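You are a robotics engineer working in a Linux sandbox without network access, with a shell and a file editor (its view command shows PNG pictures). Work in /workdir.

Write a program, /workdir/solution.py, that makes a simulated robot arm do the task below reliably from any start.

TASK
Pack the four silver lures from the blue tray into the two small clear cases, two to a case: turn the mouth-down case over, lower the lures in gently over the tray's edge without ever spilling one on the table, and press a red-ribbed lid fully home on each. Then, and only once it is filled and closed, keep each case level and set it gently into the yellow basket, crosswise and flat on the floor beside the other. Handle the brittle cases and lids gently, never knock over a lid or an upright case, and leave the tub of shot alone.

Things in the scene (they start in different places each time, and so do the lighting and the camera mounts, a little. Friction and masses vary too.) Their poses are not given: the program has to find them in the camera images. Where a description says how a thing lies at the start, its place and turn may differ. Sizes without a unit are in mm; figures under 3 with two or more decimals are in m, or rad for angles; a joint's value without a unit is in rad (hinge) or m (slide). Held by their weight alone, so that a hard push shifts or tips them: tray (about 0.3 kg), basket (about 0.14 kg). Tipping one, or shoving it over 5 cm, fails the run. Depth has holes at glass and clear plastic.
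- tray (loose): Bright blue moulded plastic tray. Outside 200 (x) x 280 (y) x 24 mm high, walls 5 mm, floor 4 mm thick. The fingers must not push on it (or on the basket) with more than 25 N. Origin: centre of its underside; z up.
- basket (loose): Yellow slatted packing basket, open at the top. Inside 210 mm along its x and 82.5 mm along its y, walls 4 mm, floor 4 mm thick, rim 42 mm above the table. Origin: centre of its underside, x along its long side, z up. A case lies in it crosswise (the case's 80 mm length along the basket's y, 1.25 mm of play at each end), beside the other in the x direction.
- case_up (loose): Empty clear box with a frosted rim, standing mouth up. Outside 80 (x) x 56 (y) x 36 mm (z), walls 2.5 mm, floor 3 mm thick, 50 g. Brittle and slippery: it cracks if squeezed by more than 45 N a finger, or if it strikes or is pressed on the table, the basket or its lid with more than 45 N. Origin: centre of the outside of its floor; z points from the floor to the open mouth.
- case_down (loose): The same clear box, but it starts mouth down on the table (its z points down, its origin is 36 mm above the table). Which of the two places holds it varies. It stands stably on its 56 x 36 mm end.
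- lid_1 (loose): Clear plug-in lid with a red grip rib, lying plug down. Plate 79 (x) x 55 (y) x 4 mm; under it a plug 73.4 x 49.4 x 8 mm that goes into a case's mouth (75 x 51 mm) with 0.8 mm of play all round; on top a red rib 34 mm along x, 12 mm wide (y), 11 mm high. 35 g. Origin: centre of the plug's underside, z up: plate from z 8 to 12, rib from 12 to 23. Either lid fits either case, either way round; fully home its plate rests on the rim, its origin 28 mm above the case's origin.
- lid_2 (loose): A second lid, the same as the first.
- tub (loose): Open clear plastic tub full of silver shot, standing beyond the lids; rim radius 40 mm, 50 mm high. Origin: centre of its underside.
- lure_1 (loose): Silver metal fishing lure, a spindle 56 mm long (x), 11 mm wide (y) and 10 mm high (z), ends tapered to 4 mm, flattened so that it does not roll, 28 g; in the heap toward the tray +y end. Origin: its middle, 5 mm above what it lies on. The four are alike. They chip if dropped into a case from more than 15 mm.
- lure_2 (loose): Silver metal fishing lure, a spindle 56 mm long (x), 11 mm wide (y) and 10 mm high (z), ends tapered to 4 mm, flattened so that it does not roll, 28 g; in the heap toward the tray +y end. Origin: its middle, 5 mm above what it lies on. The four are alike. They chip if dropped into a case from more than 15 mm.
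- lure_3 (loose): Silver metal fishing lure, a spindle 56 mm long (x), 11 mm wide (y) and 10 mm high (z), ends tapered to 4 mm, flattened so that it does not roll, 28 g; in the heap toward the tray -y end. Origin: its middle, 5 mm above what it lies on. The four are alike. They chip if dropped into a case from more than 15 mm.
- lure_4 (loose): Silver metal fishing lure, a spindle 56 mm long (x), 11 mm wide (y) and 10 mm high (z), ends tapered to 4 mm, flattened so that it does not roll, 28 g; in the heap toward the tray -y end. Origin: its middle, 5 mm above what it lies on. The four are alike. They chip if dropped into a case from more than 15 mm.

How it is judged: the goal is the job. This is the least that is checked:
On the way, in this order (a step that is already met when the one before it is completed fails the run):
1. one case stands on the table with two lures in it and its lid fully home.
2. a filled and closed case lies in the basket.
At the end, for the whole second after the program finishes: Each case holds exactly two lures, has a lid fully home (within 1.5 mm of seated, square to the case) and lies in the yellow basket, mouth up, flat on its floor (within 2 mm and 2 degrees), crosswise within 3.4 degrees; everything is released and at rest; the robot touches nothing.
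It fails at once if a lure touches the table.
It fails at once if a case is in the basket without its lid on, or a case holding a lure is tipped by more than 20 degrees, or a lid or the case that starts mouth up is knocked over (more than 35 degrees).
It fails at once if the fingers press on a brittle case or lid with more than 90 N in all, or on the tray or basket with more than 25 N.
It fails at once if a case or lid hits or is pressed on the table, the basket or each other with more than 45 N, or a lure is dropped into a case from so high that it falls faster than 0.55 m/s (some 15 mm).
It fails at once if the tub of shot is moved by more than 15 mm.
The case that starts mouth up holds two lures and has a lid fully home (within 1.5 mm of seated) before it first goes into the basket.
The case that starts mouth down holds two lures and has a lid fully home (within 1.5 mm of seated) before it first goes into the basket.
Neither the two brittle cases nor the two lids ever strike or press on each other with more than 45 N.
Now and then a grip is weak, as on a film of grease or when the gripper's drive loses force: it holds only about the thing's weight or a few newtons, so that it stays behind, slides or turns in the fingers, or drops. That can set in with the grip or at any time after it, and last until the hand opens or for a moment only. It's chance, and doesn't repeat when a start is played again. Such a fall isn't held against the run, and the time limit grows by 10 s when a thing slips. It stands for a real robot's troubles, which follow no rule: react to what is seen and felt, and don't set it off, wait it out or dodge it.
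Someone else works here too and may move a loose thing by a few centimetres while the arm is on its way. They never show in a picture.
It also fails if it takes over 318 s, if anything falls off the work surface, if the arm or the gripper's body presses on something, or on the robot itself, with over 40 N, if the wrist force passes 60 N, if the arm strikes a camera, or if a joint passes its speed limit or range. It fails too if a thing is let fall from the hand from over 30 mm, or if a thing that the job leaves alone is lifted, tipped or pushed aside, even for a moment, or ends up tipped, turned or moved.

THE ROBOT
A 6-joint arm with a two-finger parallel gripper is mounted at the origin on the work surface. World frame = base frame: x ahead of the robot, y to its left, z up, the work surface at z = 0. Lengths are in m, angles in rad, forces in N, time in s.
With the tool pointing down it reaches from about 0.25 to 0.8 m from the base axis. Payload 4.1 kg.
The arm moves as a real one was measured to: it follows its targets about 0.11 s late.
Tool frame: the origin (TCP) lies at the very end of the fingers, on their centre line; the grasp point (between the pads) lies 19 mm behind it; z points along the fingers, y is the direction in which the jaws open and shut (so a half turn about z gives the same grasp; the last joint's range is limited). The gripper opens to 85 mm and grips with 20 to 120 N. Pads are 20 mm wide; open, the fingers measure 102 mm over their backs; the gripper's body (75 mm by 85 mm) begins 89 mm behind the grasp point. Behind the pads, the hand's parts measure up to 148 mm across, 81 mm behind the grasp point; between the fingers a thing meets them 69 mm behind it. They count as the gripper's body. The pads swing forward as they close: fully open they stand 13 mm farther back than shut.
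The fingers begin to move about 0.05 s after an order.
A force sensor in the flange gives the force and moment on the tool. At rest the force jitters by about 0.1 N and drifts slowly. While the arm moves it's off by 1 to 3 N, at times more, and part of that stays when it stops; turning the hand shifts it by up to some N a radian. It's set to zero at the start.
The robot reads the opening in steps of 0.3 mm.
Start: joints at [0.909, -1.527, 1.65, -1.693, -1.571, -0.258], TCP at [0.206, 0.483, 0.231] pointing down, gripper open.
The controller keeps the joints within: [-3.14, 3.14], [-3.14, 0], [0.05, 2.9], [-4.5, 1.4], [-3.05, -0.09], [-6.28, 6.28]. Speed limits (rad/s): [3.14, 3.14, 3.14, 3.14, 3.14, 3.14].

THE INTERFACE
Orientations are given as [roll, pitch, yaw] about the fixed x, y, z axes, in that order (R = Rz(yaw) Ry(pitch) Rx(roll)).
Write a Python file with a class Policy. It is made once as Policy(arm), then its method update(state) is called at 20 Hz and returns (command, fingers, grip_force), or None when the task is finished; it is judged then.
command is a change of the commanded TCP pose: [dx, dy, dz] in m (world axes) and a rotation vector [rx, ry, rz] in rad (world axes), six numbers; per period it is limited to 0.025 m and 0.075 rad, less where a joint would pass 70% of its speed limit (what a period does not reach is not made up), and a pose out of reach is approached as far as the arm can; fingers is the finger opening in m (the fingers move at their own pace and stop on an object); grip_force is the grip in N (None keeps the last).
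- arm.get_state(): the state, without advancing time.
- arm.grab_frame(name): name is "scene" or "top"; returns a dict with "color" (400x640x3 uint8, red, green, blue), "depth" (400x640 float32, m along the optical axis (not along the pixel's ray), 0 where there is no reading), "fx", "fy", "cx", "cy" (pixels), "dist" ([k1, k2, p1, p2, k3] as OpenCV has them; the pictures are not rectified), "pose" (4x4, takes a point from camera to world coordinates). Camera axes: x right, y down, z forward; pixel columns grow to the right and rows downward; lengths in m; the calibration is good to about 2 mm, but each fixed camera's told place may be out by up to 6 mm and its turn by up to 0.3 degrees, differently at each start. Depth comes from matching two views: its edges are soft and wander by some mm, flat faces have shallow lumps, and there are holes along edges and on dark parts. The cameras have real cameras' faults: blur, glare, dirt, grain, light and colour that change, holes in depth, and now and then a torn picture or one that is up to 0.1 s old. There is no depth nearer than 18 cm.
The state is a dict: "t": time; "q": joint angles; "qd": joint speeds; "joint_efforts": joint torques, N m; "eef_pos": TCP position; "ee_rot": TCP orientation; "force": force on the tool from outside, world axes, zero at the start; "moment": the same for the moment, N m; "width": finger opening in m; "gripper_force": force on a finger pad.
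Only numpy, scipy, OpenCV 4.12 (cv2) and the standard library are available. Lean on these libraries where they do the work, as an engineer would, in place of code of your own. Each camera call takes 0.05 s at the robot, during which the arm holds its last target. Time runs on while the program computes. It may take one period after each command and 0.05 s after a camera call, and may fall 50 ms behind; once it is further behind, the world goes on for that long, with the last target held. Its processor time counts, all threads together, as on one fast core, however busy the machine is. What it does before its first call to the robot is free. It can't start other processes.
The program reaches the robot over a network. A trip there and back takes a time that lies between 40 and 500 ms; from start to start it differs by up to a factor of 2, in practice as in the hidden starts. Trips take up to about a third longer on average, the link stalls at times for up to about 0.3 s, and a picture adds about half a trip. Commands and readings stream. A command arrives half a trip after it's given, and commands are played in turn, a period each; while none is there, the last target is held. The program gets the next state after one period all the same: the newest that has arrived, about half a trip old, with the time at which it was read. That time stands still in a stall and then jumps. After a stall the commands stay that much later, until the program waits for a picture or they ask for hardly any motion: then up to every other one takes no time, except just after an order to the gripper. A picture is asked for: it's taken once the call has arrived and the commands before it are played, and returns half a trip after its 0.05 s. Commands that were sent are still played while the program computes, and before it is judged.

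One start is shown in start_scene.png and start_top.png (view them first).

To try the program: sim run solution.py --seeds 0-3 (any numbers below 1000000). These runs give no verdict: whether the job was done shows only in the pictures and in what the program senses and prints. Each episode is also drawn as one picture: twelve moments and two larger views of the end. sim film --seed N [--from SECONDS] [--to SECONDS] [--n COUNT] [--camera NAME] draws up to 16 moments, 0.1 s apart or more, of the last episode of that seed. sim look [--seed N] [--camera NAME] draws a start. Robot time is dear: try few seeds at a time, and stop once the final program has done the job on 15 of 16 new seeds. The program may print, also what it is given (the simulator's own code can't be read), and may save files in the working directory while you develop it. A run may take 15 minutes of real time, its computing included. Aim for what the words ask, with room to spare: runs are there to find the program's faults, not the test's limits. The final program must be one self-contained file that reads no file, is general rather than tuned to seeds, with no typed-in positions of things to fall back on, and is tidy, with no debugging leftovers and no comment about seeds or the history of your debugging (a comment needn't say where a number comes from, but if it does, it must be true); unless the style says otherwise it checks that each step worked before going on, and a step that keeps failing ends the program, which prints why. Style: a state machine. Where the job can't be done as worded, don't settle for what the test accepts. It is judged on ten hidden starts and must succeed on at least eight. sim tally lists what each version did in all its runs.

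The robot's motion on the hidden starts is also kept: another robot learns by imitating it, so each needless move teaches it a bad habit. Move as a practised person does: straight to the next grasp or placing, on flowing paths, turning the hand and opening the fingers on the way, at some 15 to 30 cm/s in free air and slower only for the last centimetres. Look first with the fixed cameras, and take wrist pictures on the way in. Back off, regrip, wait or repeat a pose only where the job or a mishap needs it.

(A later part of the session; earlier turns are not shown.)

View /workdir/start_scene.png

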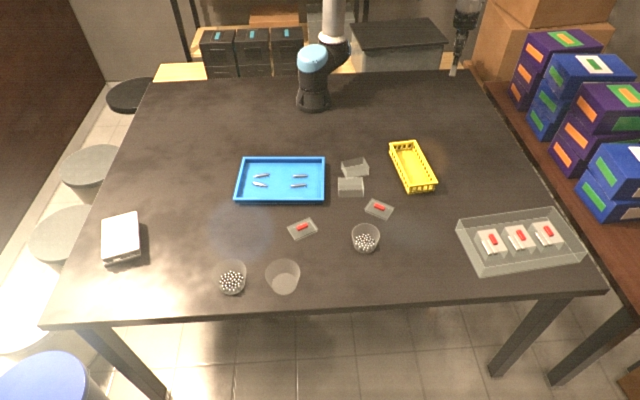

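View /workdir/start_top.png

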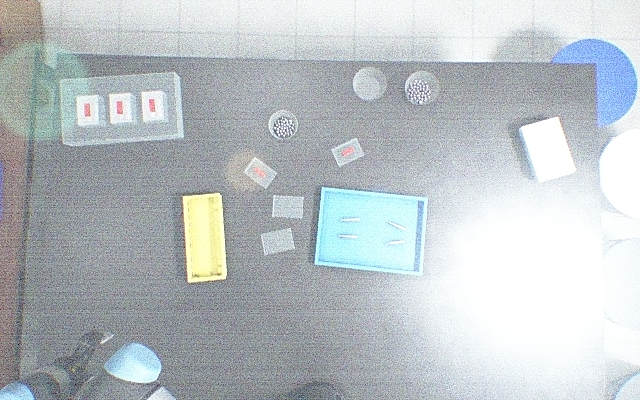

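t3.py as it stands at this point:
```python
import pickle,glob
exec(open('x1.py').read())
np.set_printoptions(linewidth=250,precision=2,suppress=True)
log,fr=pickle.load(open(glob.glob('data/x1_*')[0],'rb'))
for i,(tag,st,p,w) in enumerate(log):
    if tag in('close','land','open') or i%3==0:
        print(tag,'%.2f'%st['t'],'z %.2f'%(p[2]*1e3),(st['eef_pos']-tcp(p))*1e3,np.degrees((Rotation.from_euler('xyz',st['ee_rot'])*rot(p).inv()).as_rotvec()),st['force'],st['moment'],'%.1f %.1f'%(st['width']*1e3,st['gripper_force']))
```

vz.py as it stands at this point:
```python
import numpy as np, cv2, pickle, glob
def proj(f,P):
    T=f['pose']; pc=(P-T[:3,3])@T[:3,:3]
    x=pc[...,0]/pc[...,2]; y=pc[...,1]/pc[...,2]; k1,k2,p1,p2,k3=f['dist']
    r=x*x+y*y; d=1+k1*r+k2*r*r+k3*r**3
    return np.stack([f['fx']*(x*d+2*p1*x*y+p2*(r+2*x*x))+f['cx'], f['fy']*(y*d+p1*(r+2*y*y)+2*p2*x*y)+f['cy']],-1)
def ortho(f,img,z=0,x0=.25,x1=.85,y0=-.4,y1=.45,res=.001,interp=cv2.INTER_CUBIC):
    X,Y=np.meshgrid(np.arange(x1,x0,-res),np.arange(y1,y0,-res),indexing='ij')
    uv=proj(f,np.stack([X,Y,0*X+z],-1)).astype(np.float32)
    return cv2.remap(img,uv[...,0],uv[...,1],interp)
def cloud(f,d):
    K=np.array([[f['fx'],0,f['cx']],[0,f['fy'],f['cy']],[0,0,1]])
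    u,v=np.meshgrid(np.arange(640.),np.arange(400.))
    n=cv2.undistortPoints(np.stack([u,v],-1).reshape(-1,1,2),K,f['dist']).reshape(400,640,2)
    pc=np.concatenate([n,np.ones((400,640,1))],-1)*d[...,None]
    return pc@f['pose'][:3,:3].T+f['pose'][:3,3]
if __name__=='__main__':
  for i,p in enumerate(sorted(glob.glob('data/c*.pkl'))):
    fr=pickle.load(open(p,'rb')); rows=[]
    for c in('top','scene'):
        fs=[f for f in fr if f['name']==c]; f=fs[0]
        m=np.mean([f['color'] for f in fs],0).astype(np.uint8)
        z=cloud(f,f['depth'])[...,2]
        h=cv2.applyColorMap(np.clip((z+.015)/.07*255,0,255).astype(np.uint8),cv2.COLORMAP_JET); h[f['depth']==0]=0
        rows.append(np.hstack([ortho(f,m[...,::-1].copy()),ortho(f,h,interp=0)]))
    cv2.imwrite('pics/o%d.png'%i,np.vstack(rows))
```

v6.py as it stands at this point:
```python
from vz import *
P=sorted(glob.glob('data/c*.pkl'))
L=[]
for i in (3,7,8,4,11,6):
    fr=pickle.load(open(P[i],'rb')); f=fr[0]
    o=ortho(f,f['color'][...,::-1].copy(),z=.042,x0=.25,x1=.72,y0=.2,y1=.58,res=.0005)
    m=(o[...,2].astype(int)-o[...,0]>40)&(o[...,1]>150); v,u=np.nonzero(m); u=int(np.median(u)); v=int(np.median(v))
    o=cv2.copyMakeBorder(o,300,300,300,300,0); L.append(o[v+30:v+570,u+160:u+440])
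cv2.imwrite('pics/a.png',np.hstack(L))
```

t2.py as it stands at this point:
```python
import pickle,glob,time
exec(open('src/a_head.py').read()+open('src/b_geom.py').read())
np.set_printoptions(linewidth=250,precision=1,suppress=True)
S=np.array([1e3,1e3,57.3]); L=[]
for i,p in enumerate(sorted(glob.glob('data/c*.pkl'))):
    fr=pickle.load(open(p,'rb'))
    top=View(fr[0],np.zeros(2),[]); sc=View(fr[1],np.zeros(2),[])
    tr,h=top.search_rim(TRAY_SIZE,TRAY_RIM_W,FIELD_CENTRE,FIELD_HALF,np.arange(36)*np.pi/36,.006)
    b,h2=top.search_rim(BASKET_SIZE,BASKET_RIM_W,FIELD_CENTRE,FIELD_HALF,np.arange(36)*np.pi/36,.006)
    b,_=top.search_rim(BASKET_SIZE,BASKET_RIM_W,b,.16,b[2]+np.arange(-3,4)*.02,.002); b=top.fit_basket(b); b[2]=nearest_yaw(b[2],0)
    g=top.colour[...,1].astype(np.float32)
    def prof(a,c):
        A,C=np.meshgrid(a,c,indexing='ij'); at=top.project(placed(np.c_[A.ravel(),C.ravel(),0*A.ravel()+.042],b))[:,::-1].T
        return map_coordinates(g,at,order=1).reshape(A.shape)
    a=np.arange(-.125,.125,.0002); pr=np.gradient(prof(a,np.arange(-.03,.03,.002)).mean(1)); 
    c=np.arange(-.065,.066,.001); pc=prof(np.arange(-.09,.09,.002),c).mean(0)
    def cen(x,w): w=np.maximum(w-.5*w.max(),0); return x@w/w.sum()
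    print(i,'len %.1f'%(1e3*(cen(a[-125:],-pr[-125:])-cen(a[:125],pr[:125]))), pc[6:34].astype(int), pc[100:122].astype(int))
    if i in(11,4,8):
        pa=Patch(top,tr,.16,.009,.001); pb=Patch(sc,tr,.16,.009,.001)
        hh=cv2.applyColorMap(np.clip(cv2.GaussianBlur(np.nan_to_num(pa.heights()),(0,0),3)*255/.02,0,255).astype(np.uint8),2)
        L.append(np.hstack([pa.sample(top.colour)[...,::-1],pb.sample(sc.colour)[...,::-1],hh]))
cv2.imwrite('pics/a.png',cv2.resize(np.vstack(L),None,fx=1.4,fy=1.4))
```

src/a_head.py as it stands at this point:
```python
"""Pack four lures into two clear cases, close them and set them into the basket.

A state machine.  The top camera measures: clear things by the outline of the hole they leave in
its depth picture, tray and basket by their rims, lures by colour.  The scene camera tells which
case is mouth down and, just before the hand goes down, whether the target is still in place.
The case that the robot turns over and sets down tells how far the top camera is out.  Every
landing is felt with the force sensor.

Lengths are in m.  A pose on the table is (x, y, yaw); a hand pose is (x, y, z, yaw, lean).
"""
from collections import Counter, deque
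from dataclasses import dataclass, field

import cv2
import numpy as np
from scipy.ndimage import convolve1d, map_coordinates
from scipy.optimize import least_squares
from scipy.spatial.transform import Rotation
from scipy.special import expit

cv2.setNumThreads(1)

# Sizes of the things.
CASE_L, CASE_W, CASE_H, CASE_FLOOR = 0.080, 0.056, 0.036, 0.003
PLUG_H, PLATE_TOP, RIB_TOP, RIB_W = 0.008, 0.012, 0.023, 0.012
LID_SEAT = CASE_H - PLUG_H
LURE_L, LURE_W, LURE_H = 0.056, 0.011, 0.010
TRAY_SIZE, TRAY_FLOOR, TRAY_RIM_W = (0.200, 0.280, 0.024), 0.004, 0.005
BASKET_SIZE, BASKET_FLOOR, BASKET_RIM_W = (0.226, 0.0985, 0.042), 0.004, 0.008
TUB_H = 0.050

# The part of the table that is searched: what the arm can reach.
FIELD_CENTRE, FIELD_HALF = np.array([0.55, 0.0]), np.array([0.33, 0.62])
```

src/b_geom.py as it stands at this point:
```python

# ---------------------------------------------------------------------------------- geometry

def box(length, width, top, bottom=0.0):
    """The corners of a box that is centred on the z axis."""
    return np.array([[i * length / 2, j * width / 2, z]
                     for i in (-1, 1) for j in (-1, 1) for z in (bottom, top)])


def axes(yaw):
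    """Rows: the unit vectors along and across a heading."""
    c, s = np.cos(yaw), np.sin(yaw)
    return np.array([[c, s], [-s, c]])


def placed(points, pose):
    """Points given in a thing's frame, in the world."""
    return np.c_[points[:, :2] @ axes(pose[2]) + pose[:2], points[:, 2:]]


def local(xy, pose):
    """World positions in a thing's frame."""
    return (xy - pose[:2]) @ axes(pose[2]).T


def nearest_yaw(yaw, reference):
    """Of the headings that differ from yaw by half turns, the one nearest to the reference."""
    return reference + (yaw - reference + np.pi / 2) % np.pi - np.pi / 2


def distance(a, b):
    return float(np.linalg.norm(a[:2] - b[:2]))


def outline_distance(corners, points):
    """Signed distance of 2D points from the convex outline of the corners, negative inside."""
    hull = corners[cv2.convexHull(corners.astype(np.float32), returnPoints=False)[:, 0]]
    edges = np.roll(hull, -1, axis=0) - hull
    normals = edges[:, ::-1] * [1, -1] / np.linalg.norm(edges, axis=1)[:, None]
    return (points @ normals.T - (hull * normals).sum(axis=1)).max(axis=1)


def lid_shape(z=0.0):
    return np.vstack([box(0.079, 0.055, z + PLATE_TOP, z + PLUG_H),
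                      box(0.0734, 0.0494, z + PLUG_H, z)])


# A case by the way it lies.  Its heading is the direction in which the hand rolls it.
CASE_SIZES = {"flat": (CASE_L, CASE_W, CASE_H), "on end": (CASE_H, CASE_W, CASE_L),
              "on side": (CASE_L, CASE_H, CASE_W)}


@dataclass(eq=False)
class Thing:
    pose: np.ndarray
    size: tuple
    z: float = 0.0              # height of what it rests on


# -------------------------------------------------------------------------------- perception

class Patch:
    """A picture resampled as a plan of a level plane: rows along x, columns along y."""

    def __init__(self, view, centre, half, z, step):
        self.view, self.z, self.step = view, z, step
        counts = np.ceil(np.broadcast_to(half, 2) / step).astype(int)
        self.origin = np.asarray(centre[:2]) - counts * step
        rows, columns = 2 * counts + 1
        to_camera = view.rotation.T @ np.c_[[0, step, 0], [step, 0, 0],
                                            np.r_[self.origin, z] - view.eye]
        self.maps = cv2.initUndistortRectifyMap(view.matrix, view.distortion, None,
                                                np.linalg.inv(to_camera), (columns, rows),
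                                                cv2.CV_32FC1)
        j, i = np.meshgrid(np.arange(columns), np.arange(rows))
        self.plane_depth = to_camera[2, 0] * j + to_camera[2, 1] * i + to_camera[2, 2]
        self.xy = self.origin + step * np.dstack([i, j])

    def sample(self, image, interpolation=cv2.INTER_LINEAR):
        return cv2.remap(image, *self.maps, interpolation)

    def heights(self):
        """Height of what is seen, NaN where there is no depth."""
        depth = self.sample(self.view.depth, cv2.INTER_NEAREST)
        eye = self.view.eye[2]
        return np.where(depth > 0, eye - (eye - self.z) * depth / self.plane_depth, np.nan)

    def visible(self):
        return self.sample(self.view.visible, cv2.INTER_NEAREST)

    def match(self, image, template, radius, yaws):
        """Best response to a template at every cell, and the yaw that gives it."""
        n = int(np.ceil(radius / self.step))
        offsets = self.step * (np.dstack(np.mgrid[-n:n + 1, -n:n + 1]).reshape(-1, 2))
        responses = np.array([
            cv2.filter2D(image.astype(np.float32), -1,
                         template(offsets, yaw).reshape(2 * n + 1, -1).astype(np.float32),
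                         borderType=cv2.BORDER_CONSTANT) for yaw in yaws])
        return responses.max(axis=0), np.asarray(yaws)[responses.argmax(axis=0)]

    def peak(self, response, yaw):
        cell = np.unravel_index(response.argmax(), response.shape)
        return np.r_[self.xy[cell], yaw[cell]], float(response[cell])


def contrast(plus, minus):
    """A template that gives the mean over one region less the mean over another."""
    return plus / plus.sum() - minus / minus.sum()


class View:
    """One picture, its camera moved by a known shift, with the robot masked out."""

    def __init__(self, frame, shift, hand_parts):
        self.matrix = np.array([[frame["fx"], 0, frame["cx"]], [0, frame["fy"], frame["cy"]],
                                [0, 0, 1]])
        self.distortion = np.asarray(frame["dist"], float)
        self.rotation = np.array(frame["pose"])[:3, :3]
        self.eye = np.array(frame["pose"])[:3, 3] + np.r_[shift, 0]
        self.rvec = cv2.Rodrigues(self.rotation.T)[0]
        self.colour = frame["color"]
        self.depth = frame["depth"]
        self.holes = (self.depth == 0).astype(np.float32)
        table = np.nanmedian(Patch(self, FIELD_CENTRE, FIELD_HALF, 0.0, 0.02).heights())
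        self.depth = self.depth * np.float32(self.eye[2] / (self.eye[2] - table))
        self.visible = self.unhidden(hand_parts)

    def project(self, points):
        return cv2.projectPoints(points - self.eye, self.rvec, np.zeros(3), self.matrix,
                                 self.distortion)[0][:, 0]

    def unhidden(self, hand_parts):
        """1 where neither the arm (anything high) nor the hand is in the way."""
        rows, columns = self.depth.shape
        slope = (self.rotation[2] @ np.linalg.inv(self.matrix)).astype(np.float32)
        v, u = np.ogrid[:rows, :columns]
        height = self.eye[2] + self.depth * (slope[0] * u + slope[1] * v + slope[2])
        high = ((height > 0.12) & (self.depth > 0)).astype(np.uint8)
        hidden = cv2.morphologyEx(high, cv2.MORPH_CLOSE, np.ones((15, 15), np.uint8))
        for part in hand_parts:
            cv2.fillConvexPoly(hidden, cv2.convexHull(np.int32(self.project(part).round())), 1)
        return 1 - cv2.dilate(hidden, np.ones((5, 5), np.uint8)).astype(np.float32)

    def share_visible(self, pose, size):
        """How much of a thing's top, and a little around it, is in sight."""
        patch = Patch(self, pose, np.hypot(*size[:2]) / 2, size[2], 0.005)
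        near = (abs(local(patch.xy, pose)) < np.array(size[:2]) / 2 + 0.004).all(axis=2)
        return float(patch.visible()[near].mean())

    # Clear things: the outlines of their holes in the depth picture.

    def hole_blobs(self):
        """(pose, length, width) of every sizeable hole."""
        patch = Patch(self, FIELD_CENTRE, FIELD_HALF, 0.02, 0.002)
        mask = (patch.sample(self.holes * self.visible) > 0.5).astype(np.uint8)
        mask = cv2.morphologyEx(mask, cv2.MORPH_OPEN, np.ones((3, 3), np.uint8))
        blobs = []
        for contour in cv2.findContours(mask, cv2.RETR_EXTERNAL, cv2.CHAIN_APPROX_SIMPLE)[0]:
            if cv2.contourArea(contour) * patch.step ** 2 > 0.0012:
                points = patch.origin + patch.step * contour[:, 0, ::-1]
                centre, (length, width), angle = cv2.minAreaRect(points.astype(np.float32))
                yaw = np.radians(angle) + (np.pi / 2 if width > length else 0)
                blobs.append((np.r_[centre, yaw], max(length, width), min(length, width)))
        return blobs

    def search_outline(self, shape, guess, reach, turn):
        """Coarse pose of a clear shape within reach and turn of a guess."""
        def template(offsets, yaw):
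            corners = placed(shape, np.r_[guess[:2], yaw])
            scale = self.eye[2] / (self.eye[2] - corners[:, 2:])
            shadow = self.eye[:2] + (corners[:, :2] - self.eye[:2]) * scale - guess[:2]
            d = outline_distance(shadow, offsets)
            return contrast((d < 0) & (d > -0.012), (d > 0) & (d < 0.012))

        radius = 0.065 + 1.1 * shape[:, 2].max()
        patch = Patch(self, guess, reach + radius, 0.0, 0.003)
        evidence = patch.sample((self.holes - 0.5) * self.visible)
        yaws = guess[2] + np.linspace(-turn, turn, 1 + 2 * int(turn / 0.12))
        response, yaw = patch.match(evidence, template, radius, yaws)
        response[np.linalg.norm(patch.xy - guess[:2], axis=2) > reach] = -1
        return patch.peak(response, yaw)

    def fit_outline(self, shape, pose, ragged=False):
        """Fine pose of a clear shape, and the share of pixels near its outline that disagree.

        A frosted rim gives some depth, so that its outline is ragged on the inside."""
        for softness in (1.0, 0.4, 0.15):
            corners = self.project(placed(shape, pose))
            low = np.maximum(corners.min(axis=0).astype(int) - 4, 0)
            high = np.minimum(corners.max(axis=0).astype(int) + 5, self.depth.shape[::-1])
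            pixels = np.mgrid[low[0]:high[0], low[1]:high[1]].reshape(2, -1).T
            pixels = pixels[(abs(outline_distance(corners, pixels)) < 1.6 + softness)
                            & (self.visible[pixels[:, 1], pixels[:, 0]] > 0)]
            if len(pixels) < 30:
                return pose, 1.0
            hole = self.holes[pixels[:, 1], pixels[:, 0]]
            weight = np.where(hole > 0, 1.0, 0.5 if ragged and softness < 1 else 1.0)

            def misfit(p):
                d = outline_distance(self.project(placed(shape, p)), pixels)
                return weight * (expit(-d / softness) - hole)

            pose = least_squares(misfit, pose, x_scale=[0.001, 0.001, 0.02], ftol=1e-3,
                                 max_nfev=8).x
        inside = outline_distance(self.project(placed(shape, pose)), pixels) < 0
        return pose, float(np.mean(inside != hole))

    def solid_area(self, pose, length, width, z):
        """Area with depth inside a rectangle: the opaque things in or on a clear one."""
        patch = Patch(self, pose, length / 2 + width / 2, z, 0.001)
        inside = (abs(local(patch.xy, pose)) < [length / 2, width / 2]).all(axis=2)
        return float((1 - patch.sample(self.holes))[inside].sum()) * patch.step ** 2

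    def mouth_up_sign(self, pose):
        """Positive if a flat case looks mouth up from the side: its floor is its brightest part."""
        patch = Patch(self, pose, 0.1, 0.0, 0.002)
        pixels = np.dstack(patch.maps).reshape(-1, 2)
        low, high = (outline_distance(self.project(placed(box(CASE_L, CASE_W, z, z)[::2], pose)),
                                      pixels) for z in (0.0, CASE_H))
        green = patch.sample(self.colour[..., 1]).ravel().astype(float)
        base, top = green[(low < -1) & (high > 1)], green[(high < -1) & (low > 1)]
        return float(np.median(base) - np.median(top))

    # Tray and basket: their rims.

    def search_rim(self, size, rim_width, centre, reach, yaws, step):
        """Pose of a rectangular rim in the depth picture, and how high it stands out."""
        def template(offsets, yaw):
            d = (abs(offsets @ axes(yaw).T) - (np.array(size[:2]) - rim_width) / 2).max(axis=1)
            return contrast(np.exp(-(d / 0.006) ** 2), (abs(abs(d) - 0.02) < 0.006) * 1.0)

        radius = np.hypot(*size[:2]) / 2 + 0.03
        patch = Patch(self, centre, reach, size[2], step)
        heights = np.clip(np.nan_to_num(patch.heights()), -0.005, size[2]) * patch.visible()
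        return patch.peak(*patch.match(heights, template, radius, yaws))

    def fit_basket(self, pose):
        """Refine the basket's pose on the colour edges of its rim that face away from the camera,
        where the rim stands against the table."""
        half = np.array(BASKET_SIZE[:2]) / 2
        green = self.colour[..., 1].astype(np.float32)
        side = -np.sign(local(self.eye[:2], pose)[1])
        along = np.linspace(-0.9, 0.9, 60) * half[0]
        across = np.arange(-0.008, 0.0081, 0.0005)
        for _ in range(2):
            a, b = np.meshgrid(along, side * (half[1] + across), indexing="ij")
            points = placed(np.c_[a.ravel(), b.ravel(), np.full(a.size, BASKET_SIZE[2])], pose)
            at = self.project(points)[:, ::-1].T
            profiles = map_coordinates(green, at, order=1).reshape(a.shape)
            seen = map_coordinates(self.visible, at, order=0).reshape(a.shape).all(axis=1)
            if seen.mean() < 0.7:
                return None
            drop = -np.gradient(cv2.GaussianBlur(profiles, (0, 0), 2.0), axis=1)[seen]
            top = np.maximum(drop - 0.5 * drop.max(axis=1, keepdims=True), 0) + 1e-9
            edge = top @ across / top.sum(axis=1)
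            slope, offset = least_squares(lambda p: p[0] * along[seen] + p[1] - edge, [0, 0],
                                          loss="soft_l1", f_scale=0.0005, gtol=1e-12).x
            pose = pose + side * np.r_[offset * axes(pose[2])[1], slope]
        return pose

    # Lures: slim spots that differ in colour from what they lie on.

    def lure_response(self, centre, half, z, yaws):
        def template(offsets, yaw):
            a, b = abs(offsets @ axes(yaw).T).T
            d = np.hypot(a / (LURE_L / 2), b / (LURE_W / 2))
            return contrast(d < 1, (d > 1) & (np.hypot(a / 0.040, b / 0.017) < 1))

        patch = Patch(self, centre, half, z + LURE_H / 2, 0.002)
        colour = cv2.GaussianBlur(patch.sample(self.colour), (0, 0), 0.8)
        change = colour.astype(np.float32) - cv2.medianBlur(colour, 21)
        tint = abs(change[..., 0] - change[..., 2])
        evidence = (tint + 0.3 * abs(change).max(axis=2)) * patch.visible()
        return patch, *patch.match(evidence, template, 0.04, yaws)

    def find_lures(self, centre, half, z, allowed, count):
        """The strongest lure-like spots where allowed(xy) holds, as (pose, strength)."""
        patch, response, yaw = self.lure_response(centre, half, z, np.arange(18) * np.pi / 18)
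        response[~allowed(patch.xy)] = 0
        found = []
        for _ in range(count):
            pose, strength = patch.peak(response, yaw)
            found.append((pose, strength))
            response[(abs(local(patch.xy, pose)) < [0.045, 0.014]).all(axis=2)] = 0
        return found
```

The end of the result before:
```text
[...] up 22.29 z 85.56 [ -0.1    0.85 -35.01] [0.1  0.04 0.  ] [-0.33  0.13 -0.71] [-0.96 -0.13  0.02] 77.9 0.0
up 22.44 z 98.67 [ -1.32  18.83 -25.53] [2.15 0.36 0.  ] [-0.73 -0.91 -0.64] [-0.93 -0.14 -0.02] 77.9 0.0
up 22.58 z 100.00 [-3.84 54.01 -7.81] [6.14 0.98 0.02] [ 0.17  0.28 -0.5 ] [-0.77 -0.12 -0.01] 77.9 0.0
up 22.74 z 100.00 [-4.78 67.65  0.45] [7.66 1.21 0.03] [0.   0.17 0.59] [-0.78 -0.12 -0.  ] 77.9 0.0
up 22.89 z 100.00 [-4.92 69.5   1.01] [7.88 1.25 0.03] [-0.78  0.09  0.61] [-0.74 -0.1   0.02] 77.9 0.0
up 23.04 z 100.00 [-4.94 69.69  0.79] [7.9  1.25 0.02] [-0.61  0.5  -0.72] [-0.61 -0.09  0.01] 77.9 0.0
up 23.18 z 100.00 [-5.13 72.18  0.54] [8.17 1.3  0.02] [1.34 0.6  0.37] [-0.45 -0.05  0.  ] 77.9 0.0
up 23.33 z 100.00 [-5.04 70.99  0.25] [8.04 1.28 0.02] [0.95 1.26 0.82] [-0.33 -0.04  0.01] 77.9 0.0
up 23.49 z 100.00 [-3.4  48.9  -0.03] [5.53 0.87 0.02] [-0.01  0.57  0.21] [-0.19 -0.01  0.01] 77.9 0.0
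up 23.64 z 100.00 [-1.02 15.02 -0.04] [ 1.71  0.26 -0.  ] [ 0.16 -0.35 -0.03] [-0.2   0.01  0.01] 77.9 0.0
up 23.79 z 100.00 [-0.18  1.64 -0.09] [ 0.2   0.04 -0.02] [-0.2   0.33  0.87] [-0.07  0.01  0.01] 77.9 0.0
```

```bash
cd /workdir; cat > t3.py <<'E'
import pickle,glob
exec(open('x1.py').read())
log,fr=pickle.load(open(glob.glob('data/x1_*')[0],'rb'))
R=[]
for k in range(2,len(fr),2):
    row=[]
    for f in fr[k:k+2]:
        v=View(f,np.zeros(2),[]); u,w=v.project(np.array([[.48,.03,.05]]))[0].astype(int)
        r=60 if f['name']=='top' else 40
        s=(slice(w-r,w+r),slice(u-r,u+r))
        m=np.dstack([v.holes*255,v.holes*255,(1-v.visible)*200]).astype(np.uint8)
        row+=[cv2.resize(a[s],(280,280),interpolation=0) for a in(v.colour[...,::-1],m)]
    R.append(np.vstack(row))
cv2.imwrite('pics/a.png',np.hstack(R))
E
python3 t3.py
```

View /workdir/pics/a.png

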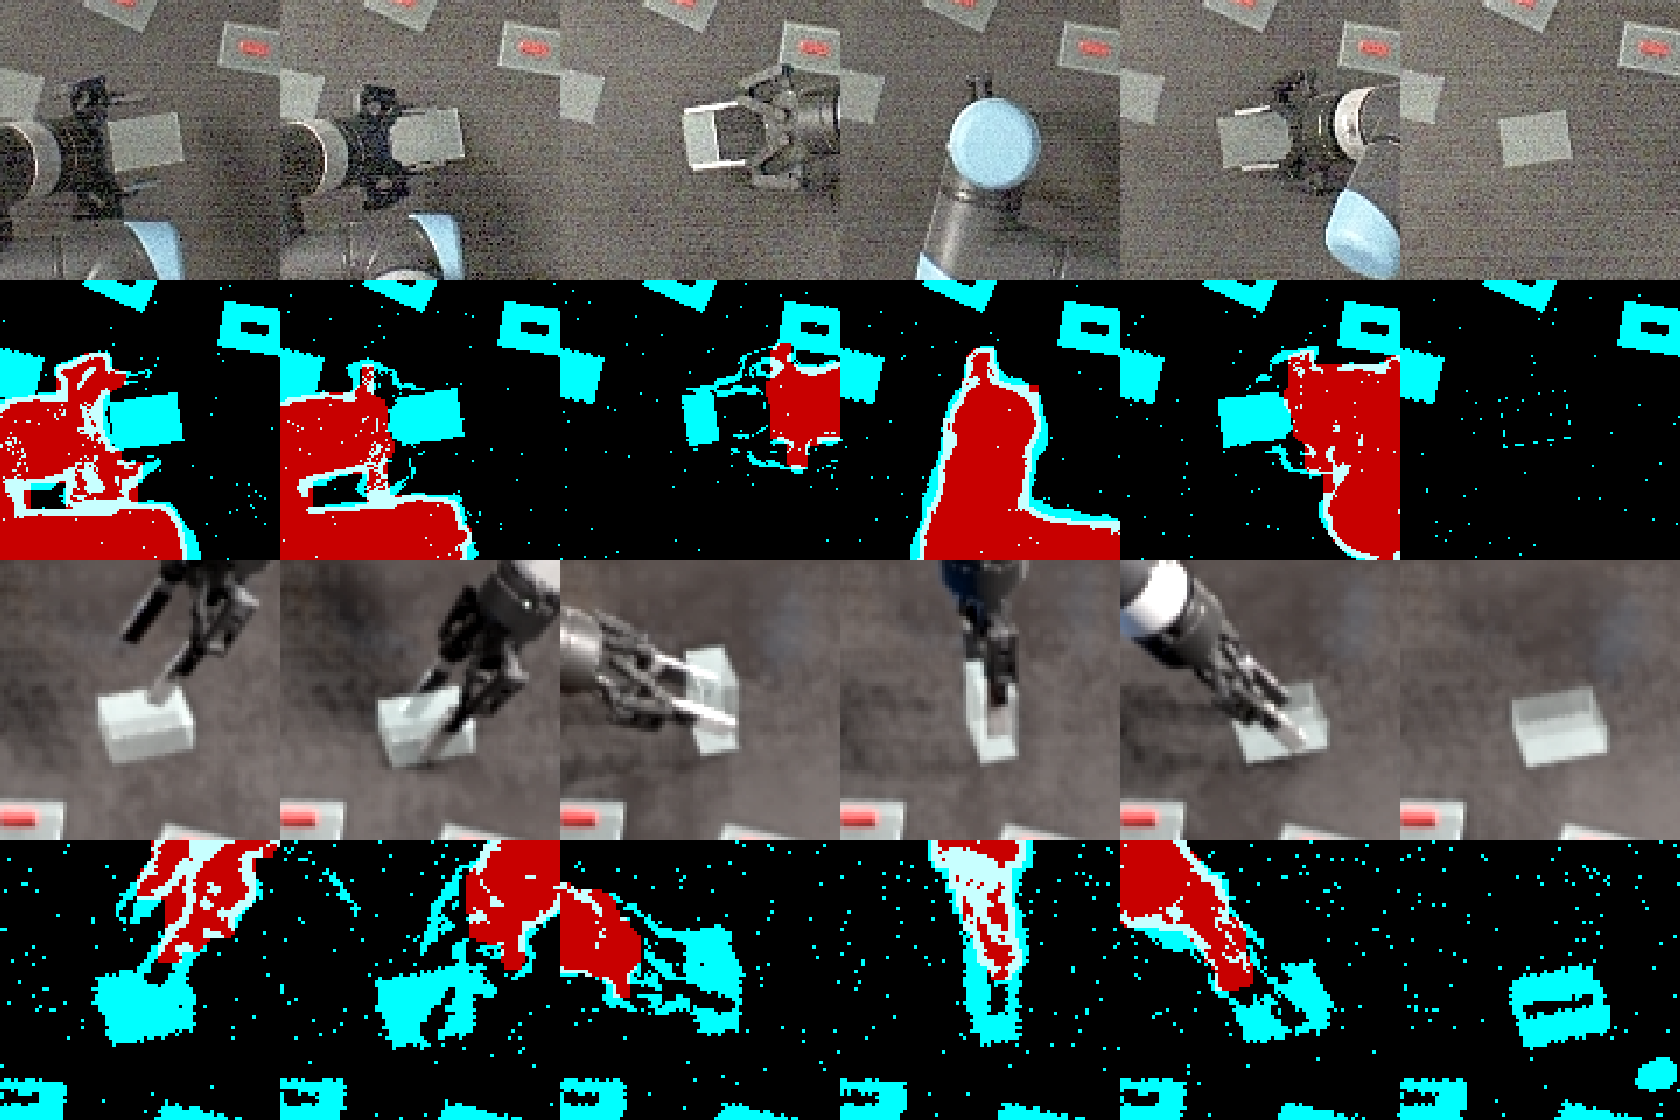

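```bash
cd /workdir; cat > t3.py <<'E'
import pickle,glob
exec(open('x1.py').read())
np.set_printoptions(linewidth=250)
log,fr=pickle.load(open(glob.glob('data/x1_*')[0],'rb'))
R=[]
for f in fr[-2:]:
    v=View(f,np.zeros(2),[]); u,w=v.project(np.array([[.5,.12,.02]]))[0].astype(int)
    s=(slice(w-35,w+35),slice(u-60,u+60))
    from vz import cloud
    z=cloud(f,v.depth)[...,2]; h=cv2.applyColorMap(np.clip((z+.015)/.06*255,0,255).astype(np.uint8),cv2.COLORMAP_JET); h[f['depth']==0]=0
    R.append(np.hstack([cv2.resize(a[s],None,fx=7,fy=7,interpolation=0) for a in(v.colour[...,::-1],h)]))
cv2.imwrite('pics/a.png',np.vstack(R))
E
python3 t3.py
```

View /workdir/pics/a.png

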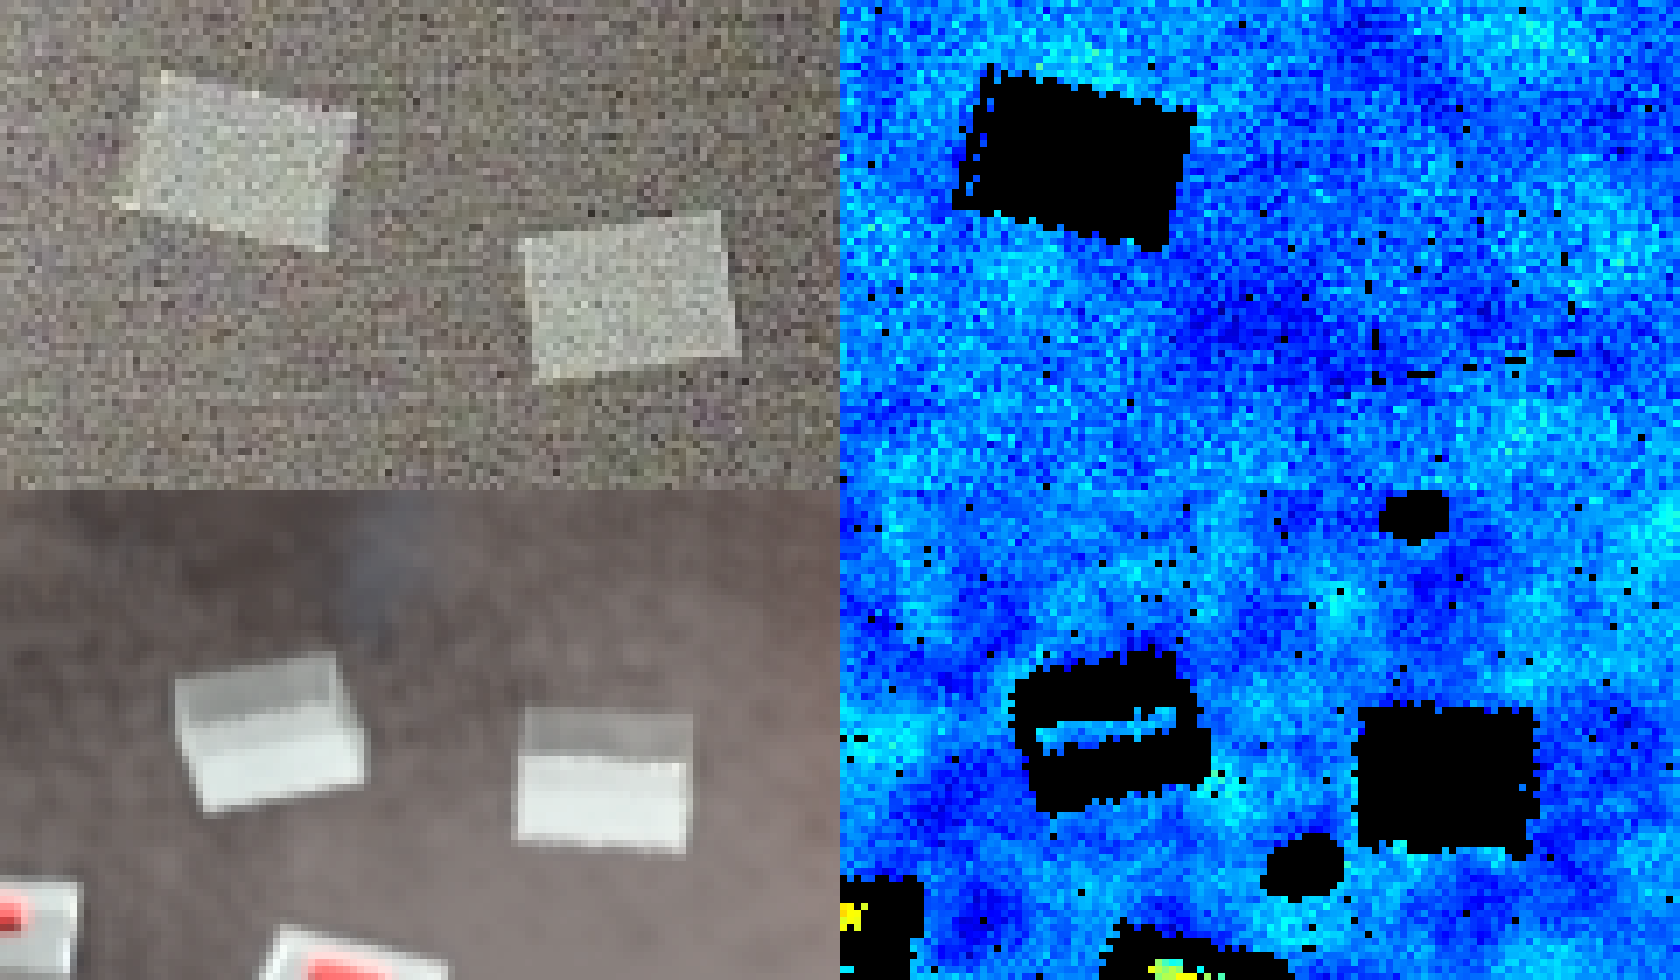

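```bash
cd /workdir; cat > t4.py <<'E'
import pickle,glob,time
exec(open('src/a_head.py').read()+open('src/b_geom.py').read())
np.set_printoptions(linewidth=250,precision=2,suppress=True)
S=np.array([1e3,1e3,57.3]); sh=box(CASE_L,CASE_W,CASE_H)
def cfit(v,pose):
    for _ in range(2):
        c=v.project(placed(sh,pose)); lo=c.min(0).astype(int)-5; hi=c.max(0).astype(int)+6
        px=np.mgrid[lo[0]:hi[0],lo[1]:hi[1]].reshape(2,-1).T; d=outline_distance(c,px); px=px[abs(d)<4]; d=d[abs(d)<4]
        g=v.colour[px[:,1],px[:,0],1].astype(float); A=np.c_[px-px.mean(0),np.ones(len(px))]
        bg=A@np.linalg.lstsq(A[d>1.5],g[d>1.5],rcond=None)[0]; s=(g-bg)[d>1.5].std(); k=np.median((g-bg)[d<-1.5])
        y=np.clip((g-bg)/k,-s/k,1+s/k)
        pose=least_squares(lambda p:expit(-outline_distance(v.project(placed(sh,p)),px)/.3)-y,pose,x_scale=[.001,.001,.02]).x
    return pose,k,s
def dfit(v,pose):
    for soft in(.6,.25,.12):
        c=v.project(placed(sh,pose)); lo=c.min(0).astype(int)-5; hi=c.max(0).astype(int)+6
        px=np.mgrid[lo[0]:hi[0],lo[1]:hi[1]].reshape(2,-1).T; d=outline_distance(c,px); px=px[(abs(d)<2)&(v.holes[px[:,1],px[:,0]]>0)]
        pose=least_squares(lambda p:expit(outline_distance(v.project(placed(sh,p)),px)/soft),pose,x_scale=[.001,.001,.02]).x
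    return pose
for i,p in enumerate(sorted(glob.glob('data/c*.pkl'))):
    fr=pickle.load(open(p,'rb')); top=View(fr[0],np.zeros(2),[])
    for pose,l,w in top.hole_blobs():
        if not(.075<l<.1 and .05<w<.072) or top.solid_area(pose,.04,.02,.02)>2e-4: continue
        q,bad=top.fit_outline(sh,pose)
        if bad<.2: c,k,s=cfit(top,q); print(i,q*S,'%.2f'%bad,(c-q)*S,'%.0f %.0f'%(k,s))
log,fr=pickle.load(open(glob.glob('data/x1_*')[0],'rb')); v=View(fr[-2],np.zeros(2),[])
g=np.r_[0.4796343378033129,0.041116910360067344,1.732088]; print(g*S,cfit(v,g)[0]*S,dfit(v,cfit(v,g)[0])*S)
print(v.fit_outline(sh,v.search_outline(sh,np.r_[.5197,.204,1.36],.05,.3)[0])[0]*S)
E
python3 t4.py
```

```text
0 [538.   267.16  86.46] 0.04 [-0.13  0.91 -0.02] 91 5
0 [427.83  52.35 106.9 ] 0.10 [ 0.66 -0.36 -0.16] 66 3
1 [632.52  73.36  75.74] 0.06 [-0.07 -0.48  0.03] 28 1
1 [450.52  49.66  76.64] 0.02 [-0.91  0.19  0.07] 56 3
2 [519.7  203.97  78.08] 0.07 [-0.01 -0.75  0.3 ] 56 14
2 [481.88  27.3   99.25] 0.03 [-0.56 -0.13  0.13] 55 16
3 [534.13  50.33 118.41] 0.01 [ 0.09  0.28 -0.33] 46 4
3 [423.66  99.75  97.64] 0.06 [ 0.1  -0.25 -0.15] 41 4
4 [597.41 141.41  61.71] 0.01 [0.03 0.2  0.29] 71 4
4 [542.59 -27.81  70.7 ] 0.09 [-0.09  0.34  0.48] 63 3
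5 [453.69 -61.56 103.25] 0.01 [-0.4  -0.08  0.05] 61 3
5 [430.35 218.14  72.05] 0.02 [ 0.94 -1.01  0.4 ] 52 3
6 [583.44 300.09 102.09] 0.02 [-0.21 -0.62  0.03] 72 19
6 [517.9  101.12 115.57] 0.04 [-0.27  0.68 -0.04] 91 20
7 [530.82 119.12  98.81] 0.00 [0.02 0.65 0.31] 51 2
7 [457.62  12.17  85.5 ] 0.11 [-0.18 -0.18  0.26] 49 1
8 [517.16  27.03  77.4 ] 0.02 [-0.01  0.29  0.22] 47 3
8 [452.51 133.25  78.16] 0.06 [ 0.32 -0.18  0.06] 43 2
9 [579.87 206.95  81.11] 0.05 [-0.42 -0.68  0.28] 51 22
9 [441.03  78.99  91.85] 0.03 [-0.58  0.41 -0.24] 68 25
10 [591.88  76.74 105.69] 0.02 [-0.02  0.73  0.05] 81 6
10 [454.75 -36.6   66.75] 0.06 [ 0.23 -0.05  0.36] 77 6
11 [508.08 -61.48  89.39] 0.11 [-0.36  0.5  -0.31] 33 7
11 [442.65 277.46 130.9 ] 0.02 [-0.76  0.93 -0.04] 51 3
12 [469.53 141.2  114.86] 0.06 [-0.16  0.01 -0.37] 57 5
12 [368.78 271.65  91.85] 0.00 [-0.47  0.29 -1.19] 60 6
13 [610.87  -4.11 106.22] 0.07 [-0.49 -0.24 -0.4 ] 51 15
13 [445.01 213.9   89.68] 0.01 [-0.69  1.07  0.44] 43 14
[479.63  41.12  99.25] [484.86  39.99  98.81] [485.15  40.39  98.94]
[536.51 194.79  78.05]
```

```bash
cd /workdir; python3 - <<'E'
import numpy as np
q=[0.9089,-1.5271,1.6496,-1.6932,-1.5708,-0.2581]
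d=[.1625,0,0,.1333,.0997,.0996];a=[0,-.425,-.3922,0,0,0];al=[np.pi/2,0,0,np.pi/2,-np.pi/2,0];T=np.eye(4)
for i in range(6):
    c,s,ca,sa=np.cos(q[i]),np.sin(q[i]),np.cos(al[i]),np.sin(al[i]);T=T@np.array([[c,-s*ca,s*sa,a[i]*c],[s,c*ca,-c*sa,a[i]*s],[0,sa,ca,d[i]],[0,0,0,1]])
print(T[:3,3],T[2,3]-.2312)
E
cat > src/a_head.py <<'E'
"""Pack four lures into two clear cases, close them and set them into the basket.

A state machine.  The top camera measures: clear things by the outline of the hole they leave in
its depth picture, tray and basket by their rims, lures by colour.  The scene camera tells which
case is mouth down and, just before the hand goes down, whether the target is still in place.
The case that the robot turns over and sets down tells how far the top camera is out.  Every
landing is felt with the force sensor.

Lengths are in m.  A pose on the table is (x, y, yaw); a hand pose is (x, y, z, yaw, lean).
"""
from collections import Counter, deque
from dataclasses import dataclass

import cv2
import numpy as np
from scipy.ndimage import convolve1d, map_coordinates
from scipy.optimize import least_squares
from scipy.spatial.transform import Rotation
from scipy.special import expit

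cv2.setNumThreads(1)

# Sizes of the things.
CASE_L, CASE_W, CASE_H, CASE_FLOOR = 0.080, 0.056, 0.036, 0.003
LID_SIZE, PLUG_SIZE = (0.079, 0.055, 0.023), (0.0734, 0.0494, 0.008)
PLATE_TOP, RIB_L, RIB_W, RIB_TOP = 0.012, 0.034, 0.012, 0.023
LID_SEAT = CASE_H - PLUG_SIZE[2]
LURE_L, LURE_W, LURE_H = LURE_SIZE = 0.056, 0.011, 0.010
TRAY_SIZE, TRAY_FLOOR, TRAY_RIM_W = (0.200, 0.280, 0.024), 0.004, 0.005
BASKET_SIZE, BASKET_FLOOR, BASKET_RIM_W = (0.226, 0.0985, 0.042), 0.004, 0.008
TUB_H = 0.050
FLAT, ON_END, ON_SIDE = (CASE_L, CASE_W, CASE_H), (CASE_H, CASE_W, CASE_L), (CASE_L, CASE_H, CASE_W)
CLOSED = (CASE_L, CASE_W, LID_SEAT + RIB_TOP)

# The part of the table that is searched: what the arm can reach.
FIELD_CENTRE, FIELD_HALF = np.array([0.55, 0.0]), np.array([0.33, 0.62])

# The hand.  A hand pose places the pivot, the middle of the pads when they hold a case.
PERIOD = 0.05
PIVOT = 0.023                   # from the TCP back to the pivot
SENSOR = 0.200                  # from the TCP back to the force sensor
GRIP = 22.0                     # N
FAST, NEAR, CREEP = 0.28, 0.10, 0.006   # m/s: in free air, beside things, feeling for contact
TURN_RATE = 1.25                # rad/s
CREEP_LEAD = 0.0013             # how far the command may run ahead of the arm; bounds the force
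TOUCH, BUMP = 3.5, 15.0         # N: a landing, an unexpected contact

# The job.
LEAN = np.radians(35)           # lean of the hand at a flat case that it turns
EDGE_GRIP = 0.011               # a case that is turned is held this far from its upper face
LURE_TIPS, LID_TIPS, CASE_TIPS = 0.0025, PLATE_TOP + 0.001, 0.012   # fingertips above underside
LURE_SIDE = 0.0095              # lures lie this far to either side of a case's centre line
SLOT = 0.039                    # cases lie this far to either side of the basket's centre
MOVED = 0.009                   # a target farther than this from its place has been moved
MAX_TRIES = 5

E
cat > src/b_geom.py <<'E'

# ---------------------------------------------------------------------------------- geometry

def grid(xs, ys, zs):
    return np.array(np.meshgrid(xs, ys, zs, indexing="ij")).reshape(3, -1).T


def box(length, width, top, bottom=0.0, n=2):
    """The corners (or n points to an edge) of a box that is centred on the z axis."""
    steps = np.linspace(-0.5, 0.5, n)
    return grid(length * steps, width * steps, [bottom, top])


def axes(yaw):
    """Rows: the unit vectors along and across a heading."""
    c, s = np.cos(yaw), np.sin(yaw)
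    return np.array([[c, s], [-s, c]])


def placed(points, pose):
    """Points given in a thing's frame, in the world."""
    return np.c_[points[:, :2] @ axes(pose[2]) + pose[:2], points[:, 2:]]


def local(xy, pose):
    """World positions in a thing's frame."""
    return (xy - pose[:2]) @ axes(pose[2]).T


def shifted(pose, along, across):
    return np.r_[pose[:2] + np.array([along, across]) @ axes(pose[2]), pose[2]]


def within(xy, pose, size, margin=0.0):
    return (abs(local(xy, pose)) < np.array(size[:2]) / 2 + margin).all(axis=-1)


def nearest_yaw(yaw, reference):
    """Of the headings that differ from yaw by half turns, the one nearest to the reference."""
    return reference + (yaw - reference + np.pi / 2) % np.pi - np.pi / 2


def distance(a, b):
    return float(np.linalg.norm(a[:2] - b[:2]))


def outline_distance(corners, points):
    """Signed distance of 2D points from the convex outline of the corners, negative inside."""
    hull = corners[cv2.convexHull(corners.astype(np.float32), returnPoints=False)[:, 0]]
    edges = np.roll(hull, -1, axis=0) - hull
    normals = edges[:, ::-1] * [1, -1] / np.linalg.norm(edges, axis=1)[:, None]
    return (points @ normals.T - (hull * normals).sum(axis=1)).max(axis=1)


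@dataclass(eq=False)
class Thing:
    pose: np.ndarray
    size: tuple
    z: float = 0.0              # height of its underside
    measured: bool = True       # seen from above since it was last touched

    def gap(self, points):
        """The smallest distance of any of the points from the thing's bounding box."""
        beside = abs(local(points[:, :2], self.pose)) - np.array(self.size[:2]) / 2
        beyond = np.c_[beside, points[:, 2] - self.z - self.size[2]]
        return float(np.linalg.norm(np.maximum(beyond, 0), axis=1).min())


@dataclass(eq=False)
class Lid(Thing):
    def shape(self):
        return np.vstack([box(*LID_SIZE[:2], PLATE_TOP, PLUG_SIZE[2]), box(*PLUG_SIZE)])


@dataclass(eq=False)
class Case(Thing):
    """Its size tells how it lies: FLAT, ON_END, ON_SIDE or CLOSED."""
    mouth_up: bool = False
    mouth: np.ndarray = None    # the way its mouth faces while it stands on end
    lures: int = 0
    slot: int = 0               # -1 or 1 once it lies in the basket

    def shape(self):
        top = LID_SEAT + PLATE_TOP if self.size == CLOSED else self.size[2]
        return box(*self.size[:2], self.z + top, self.z)


# -------------------------------------------------------------------------------- perception

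class Patch:
    """A picture resampled as a plan of a level plane: rows along x, columns along y."""

    def __init__(self, view, centre, half, z, step):
        self.view, self.z, self.step = view, z, step
        counts = np.ceil(np.broadcast_to(half, 2) / step).astype(int)
        self.origin = np.asarray(centre[:2]) - counts * step
        rows, columns = 2 * counts + 1
        to_camera = view.rotation.T @ np.c_[[0, step, 0], [step, 0, 0],
                                            np.r_[self.origin, z] - view.eye]
        self.maps = cv2.initUndistortRectifyMap(view.matrix, view.distortion, None,
                                                np.linalg.inv(to_camera), (columns, rows),
                                                cv2.CV_32FC1)
        j, i = np.meshgrid(np.arange(columns), np.arange(rows))
        self.plane_depth = to_camera[2, 0] * j + to_camera[2, 1] * i + to_camera[2, 2]
        self.xy = self.origin + step * np.dstack([i, j])

    def sample(self, image, interpolation=cv2.INTER_LINEAR):
        return cv2.remap(image, *self.maps, interpolation)

    def heights(self):
        """Height of what is seen, NaN where there is no depth."""
        depth = self.sample(self.view.depth, cv2.INTER_NEAREST)
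        eye = self.view.eye[2]
        return np.where(depth > 0, eye - (eye - self.z) * depth / self.plane_depth, np.nan)

    def visible(self):
        return self.sample(self.view.visible, cv2.INTER_NEAREST)

    def clear_of(self, things, margin):
        free = np.ones(self.xy.shape[:2], bool)
        for thing in things:
            free &= ~within(self.xy, thing.pose, thing.size, margin)
        return free

    def match(self, image, template, radius, yaws):
        """Best response to a template at every cell, and the yaw that gives it."""
        n = int(np.ceil(radius / self.step))
        offsets = self.step * np.dstack(np.mgrid[-n:n + 1, -n:n + 1]).reshape(-1, 2)
        responses = np.array([
            cv2.filter2D(image.astype(np.float32), -1,
                         template(offsets, yaw).reshape(2 * n + 1, -1).astype(np.float32),
                         borderType=cv2.BORDER_CONSTANT) for yaw in yaws])
        return responses.max(axis=0), np.asarray(yaws)[responses.argmax(axis=0)]

    def peak(self, response, yaw, centre=None, reach=None):
        """Pose and strength of the best response, optionally within reach of a centre."""
        if centre is not None:
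            response = np.where(np.linalg.norm(self.xy - centre[:2], axis=2) > reach, -1, response)
        cell = np.unravel_index(response.argmax(), response.shape)
        return np.r_[self.xy[cell], yaw[cell]], float(response[cell])


def contrast(plus, minus):
    """A template that gives the mean over one region less the mean over another."""
    return plus / max(plus.sum(), 1) - minus / max(minus.sum(), 1)


def half_turn(count):
    return np.arange(count) * np.pi / count


class View:
    """One picture, its camera moved by a known shift, with the robot masked out."""

    def __init__(self, frame, shift, hand_parts):
        self.matrix = np.array([[frame["fx"], 0, frame["cx"]], [0, frame["fy"], frame["cy"]],
                                [0, 0, 1]])
        self.distortion = np.asarray(frame["dist"], float)
        self.rotation = np.array(frame["pose"])[:3, :3]
        self.eye = np.array(frame["pose"])[:3, 3] + np.r_[shift, 0]
        self.rvec = cv2.Rodrigues(self.rotation.T)[0]
        self.colour = frame["color"]
        self.depth = frame["depth"]
        self.holes = (self.depth == 0).astype(np.float32)
        heights = Patch(self, FIELD_CENTRE, FIELD_HALF, 0.0, 0.02).heights()
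        table = np.median(heights[abs(heights) < 0.03])
        self.depth = self.depth * np.float32(self.eye[2] / (self.eye[2] - table))
        self.visible = self.unhidden(hand_parts)

    def project(self, points):
        return cv2.projectPoints(points - self.eye, self.rvec, np.zeros(3), self.matrix,
                                 self.distortion)[0][:, 0]

    def unhidden(self, hand_parts):
        """1 where neither the arm (anything high) nor the hand is in the way."""
        rows, columns = self.depth.shape
        slope = (self.rotation[2] @ np.linalg.inv(self.matrix)).astype(np.float32)
        v, u = np.ogrid[:rows, :columns]
        height = self.eye[2] + self.depth * (slope[0] * u + slope[1] * v + slope[2])
        high = ((height > 0.16) & (self.depth > 0)).astype(np.uint8)
        hidden = cv2.dilate(high, np.ones((9, 9), np.uint8))
        for part in hand_parts:
            cv2.fillConvexPoly(hidden, cv2.convexHull(np.int32(self.project(part).round())), 1)
        return 1 - cv2.dilate(hidden, np.ones((3, 3), np.uint8)).astype(np.float32)

    def shows(self, thing):
        """Whether all of a thing is in sight."""
        patch = Patch(self, thing.pose, np.hypot(*thing.size[:2]) / 2, thing.size[2], 0.005)
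        return patch.visible()[within(patch.xy, thing.pose, thing.size, 0.006)].mean() > 0.98

    def pixels_near(self, corners, band):
        """The visible pixels (u, v) within a band about an outline, and their distances."""
        low = np.maximum(corners.min(axis=0) - band, 0).astype(int)
        high = np.minimum(corners.max(axis=0) + band + 1, self.depth.shape[::-1]).astype(int)
        pixels = np.mgrid[low[0]:high[0], low[1]:high[1]].reshape(2, -1).T
        d = outline_distance(corners, pixels)
        keep = (abs(d) < band) & (self.visible[pixels[:, 1], pixels[:, 0]] > 0)
        return pixels[keep], d[keep]

    # Clear things: the outlines of their holes in the depth picture.

    def hole_blobs(self):
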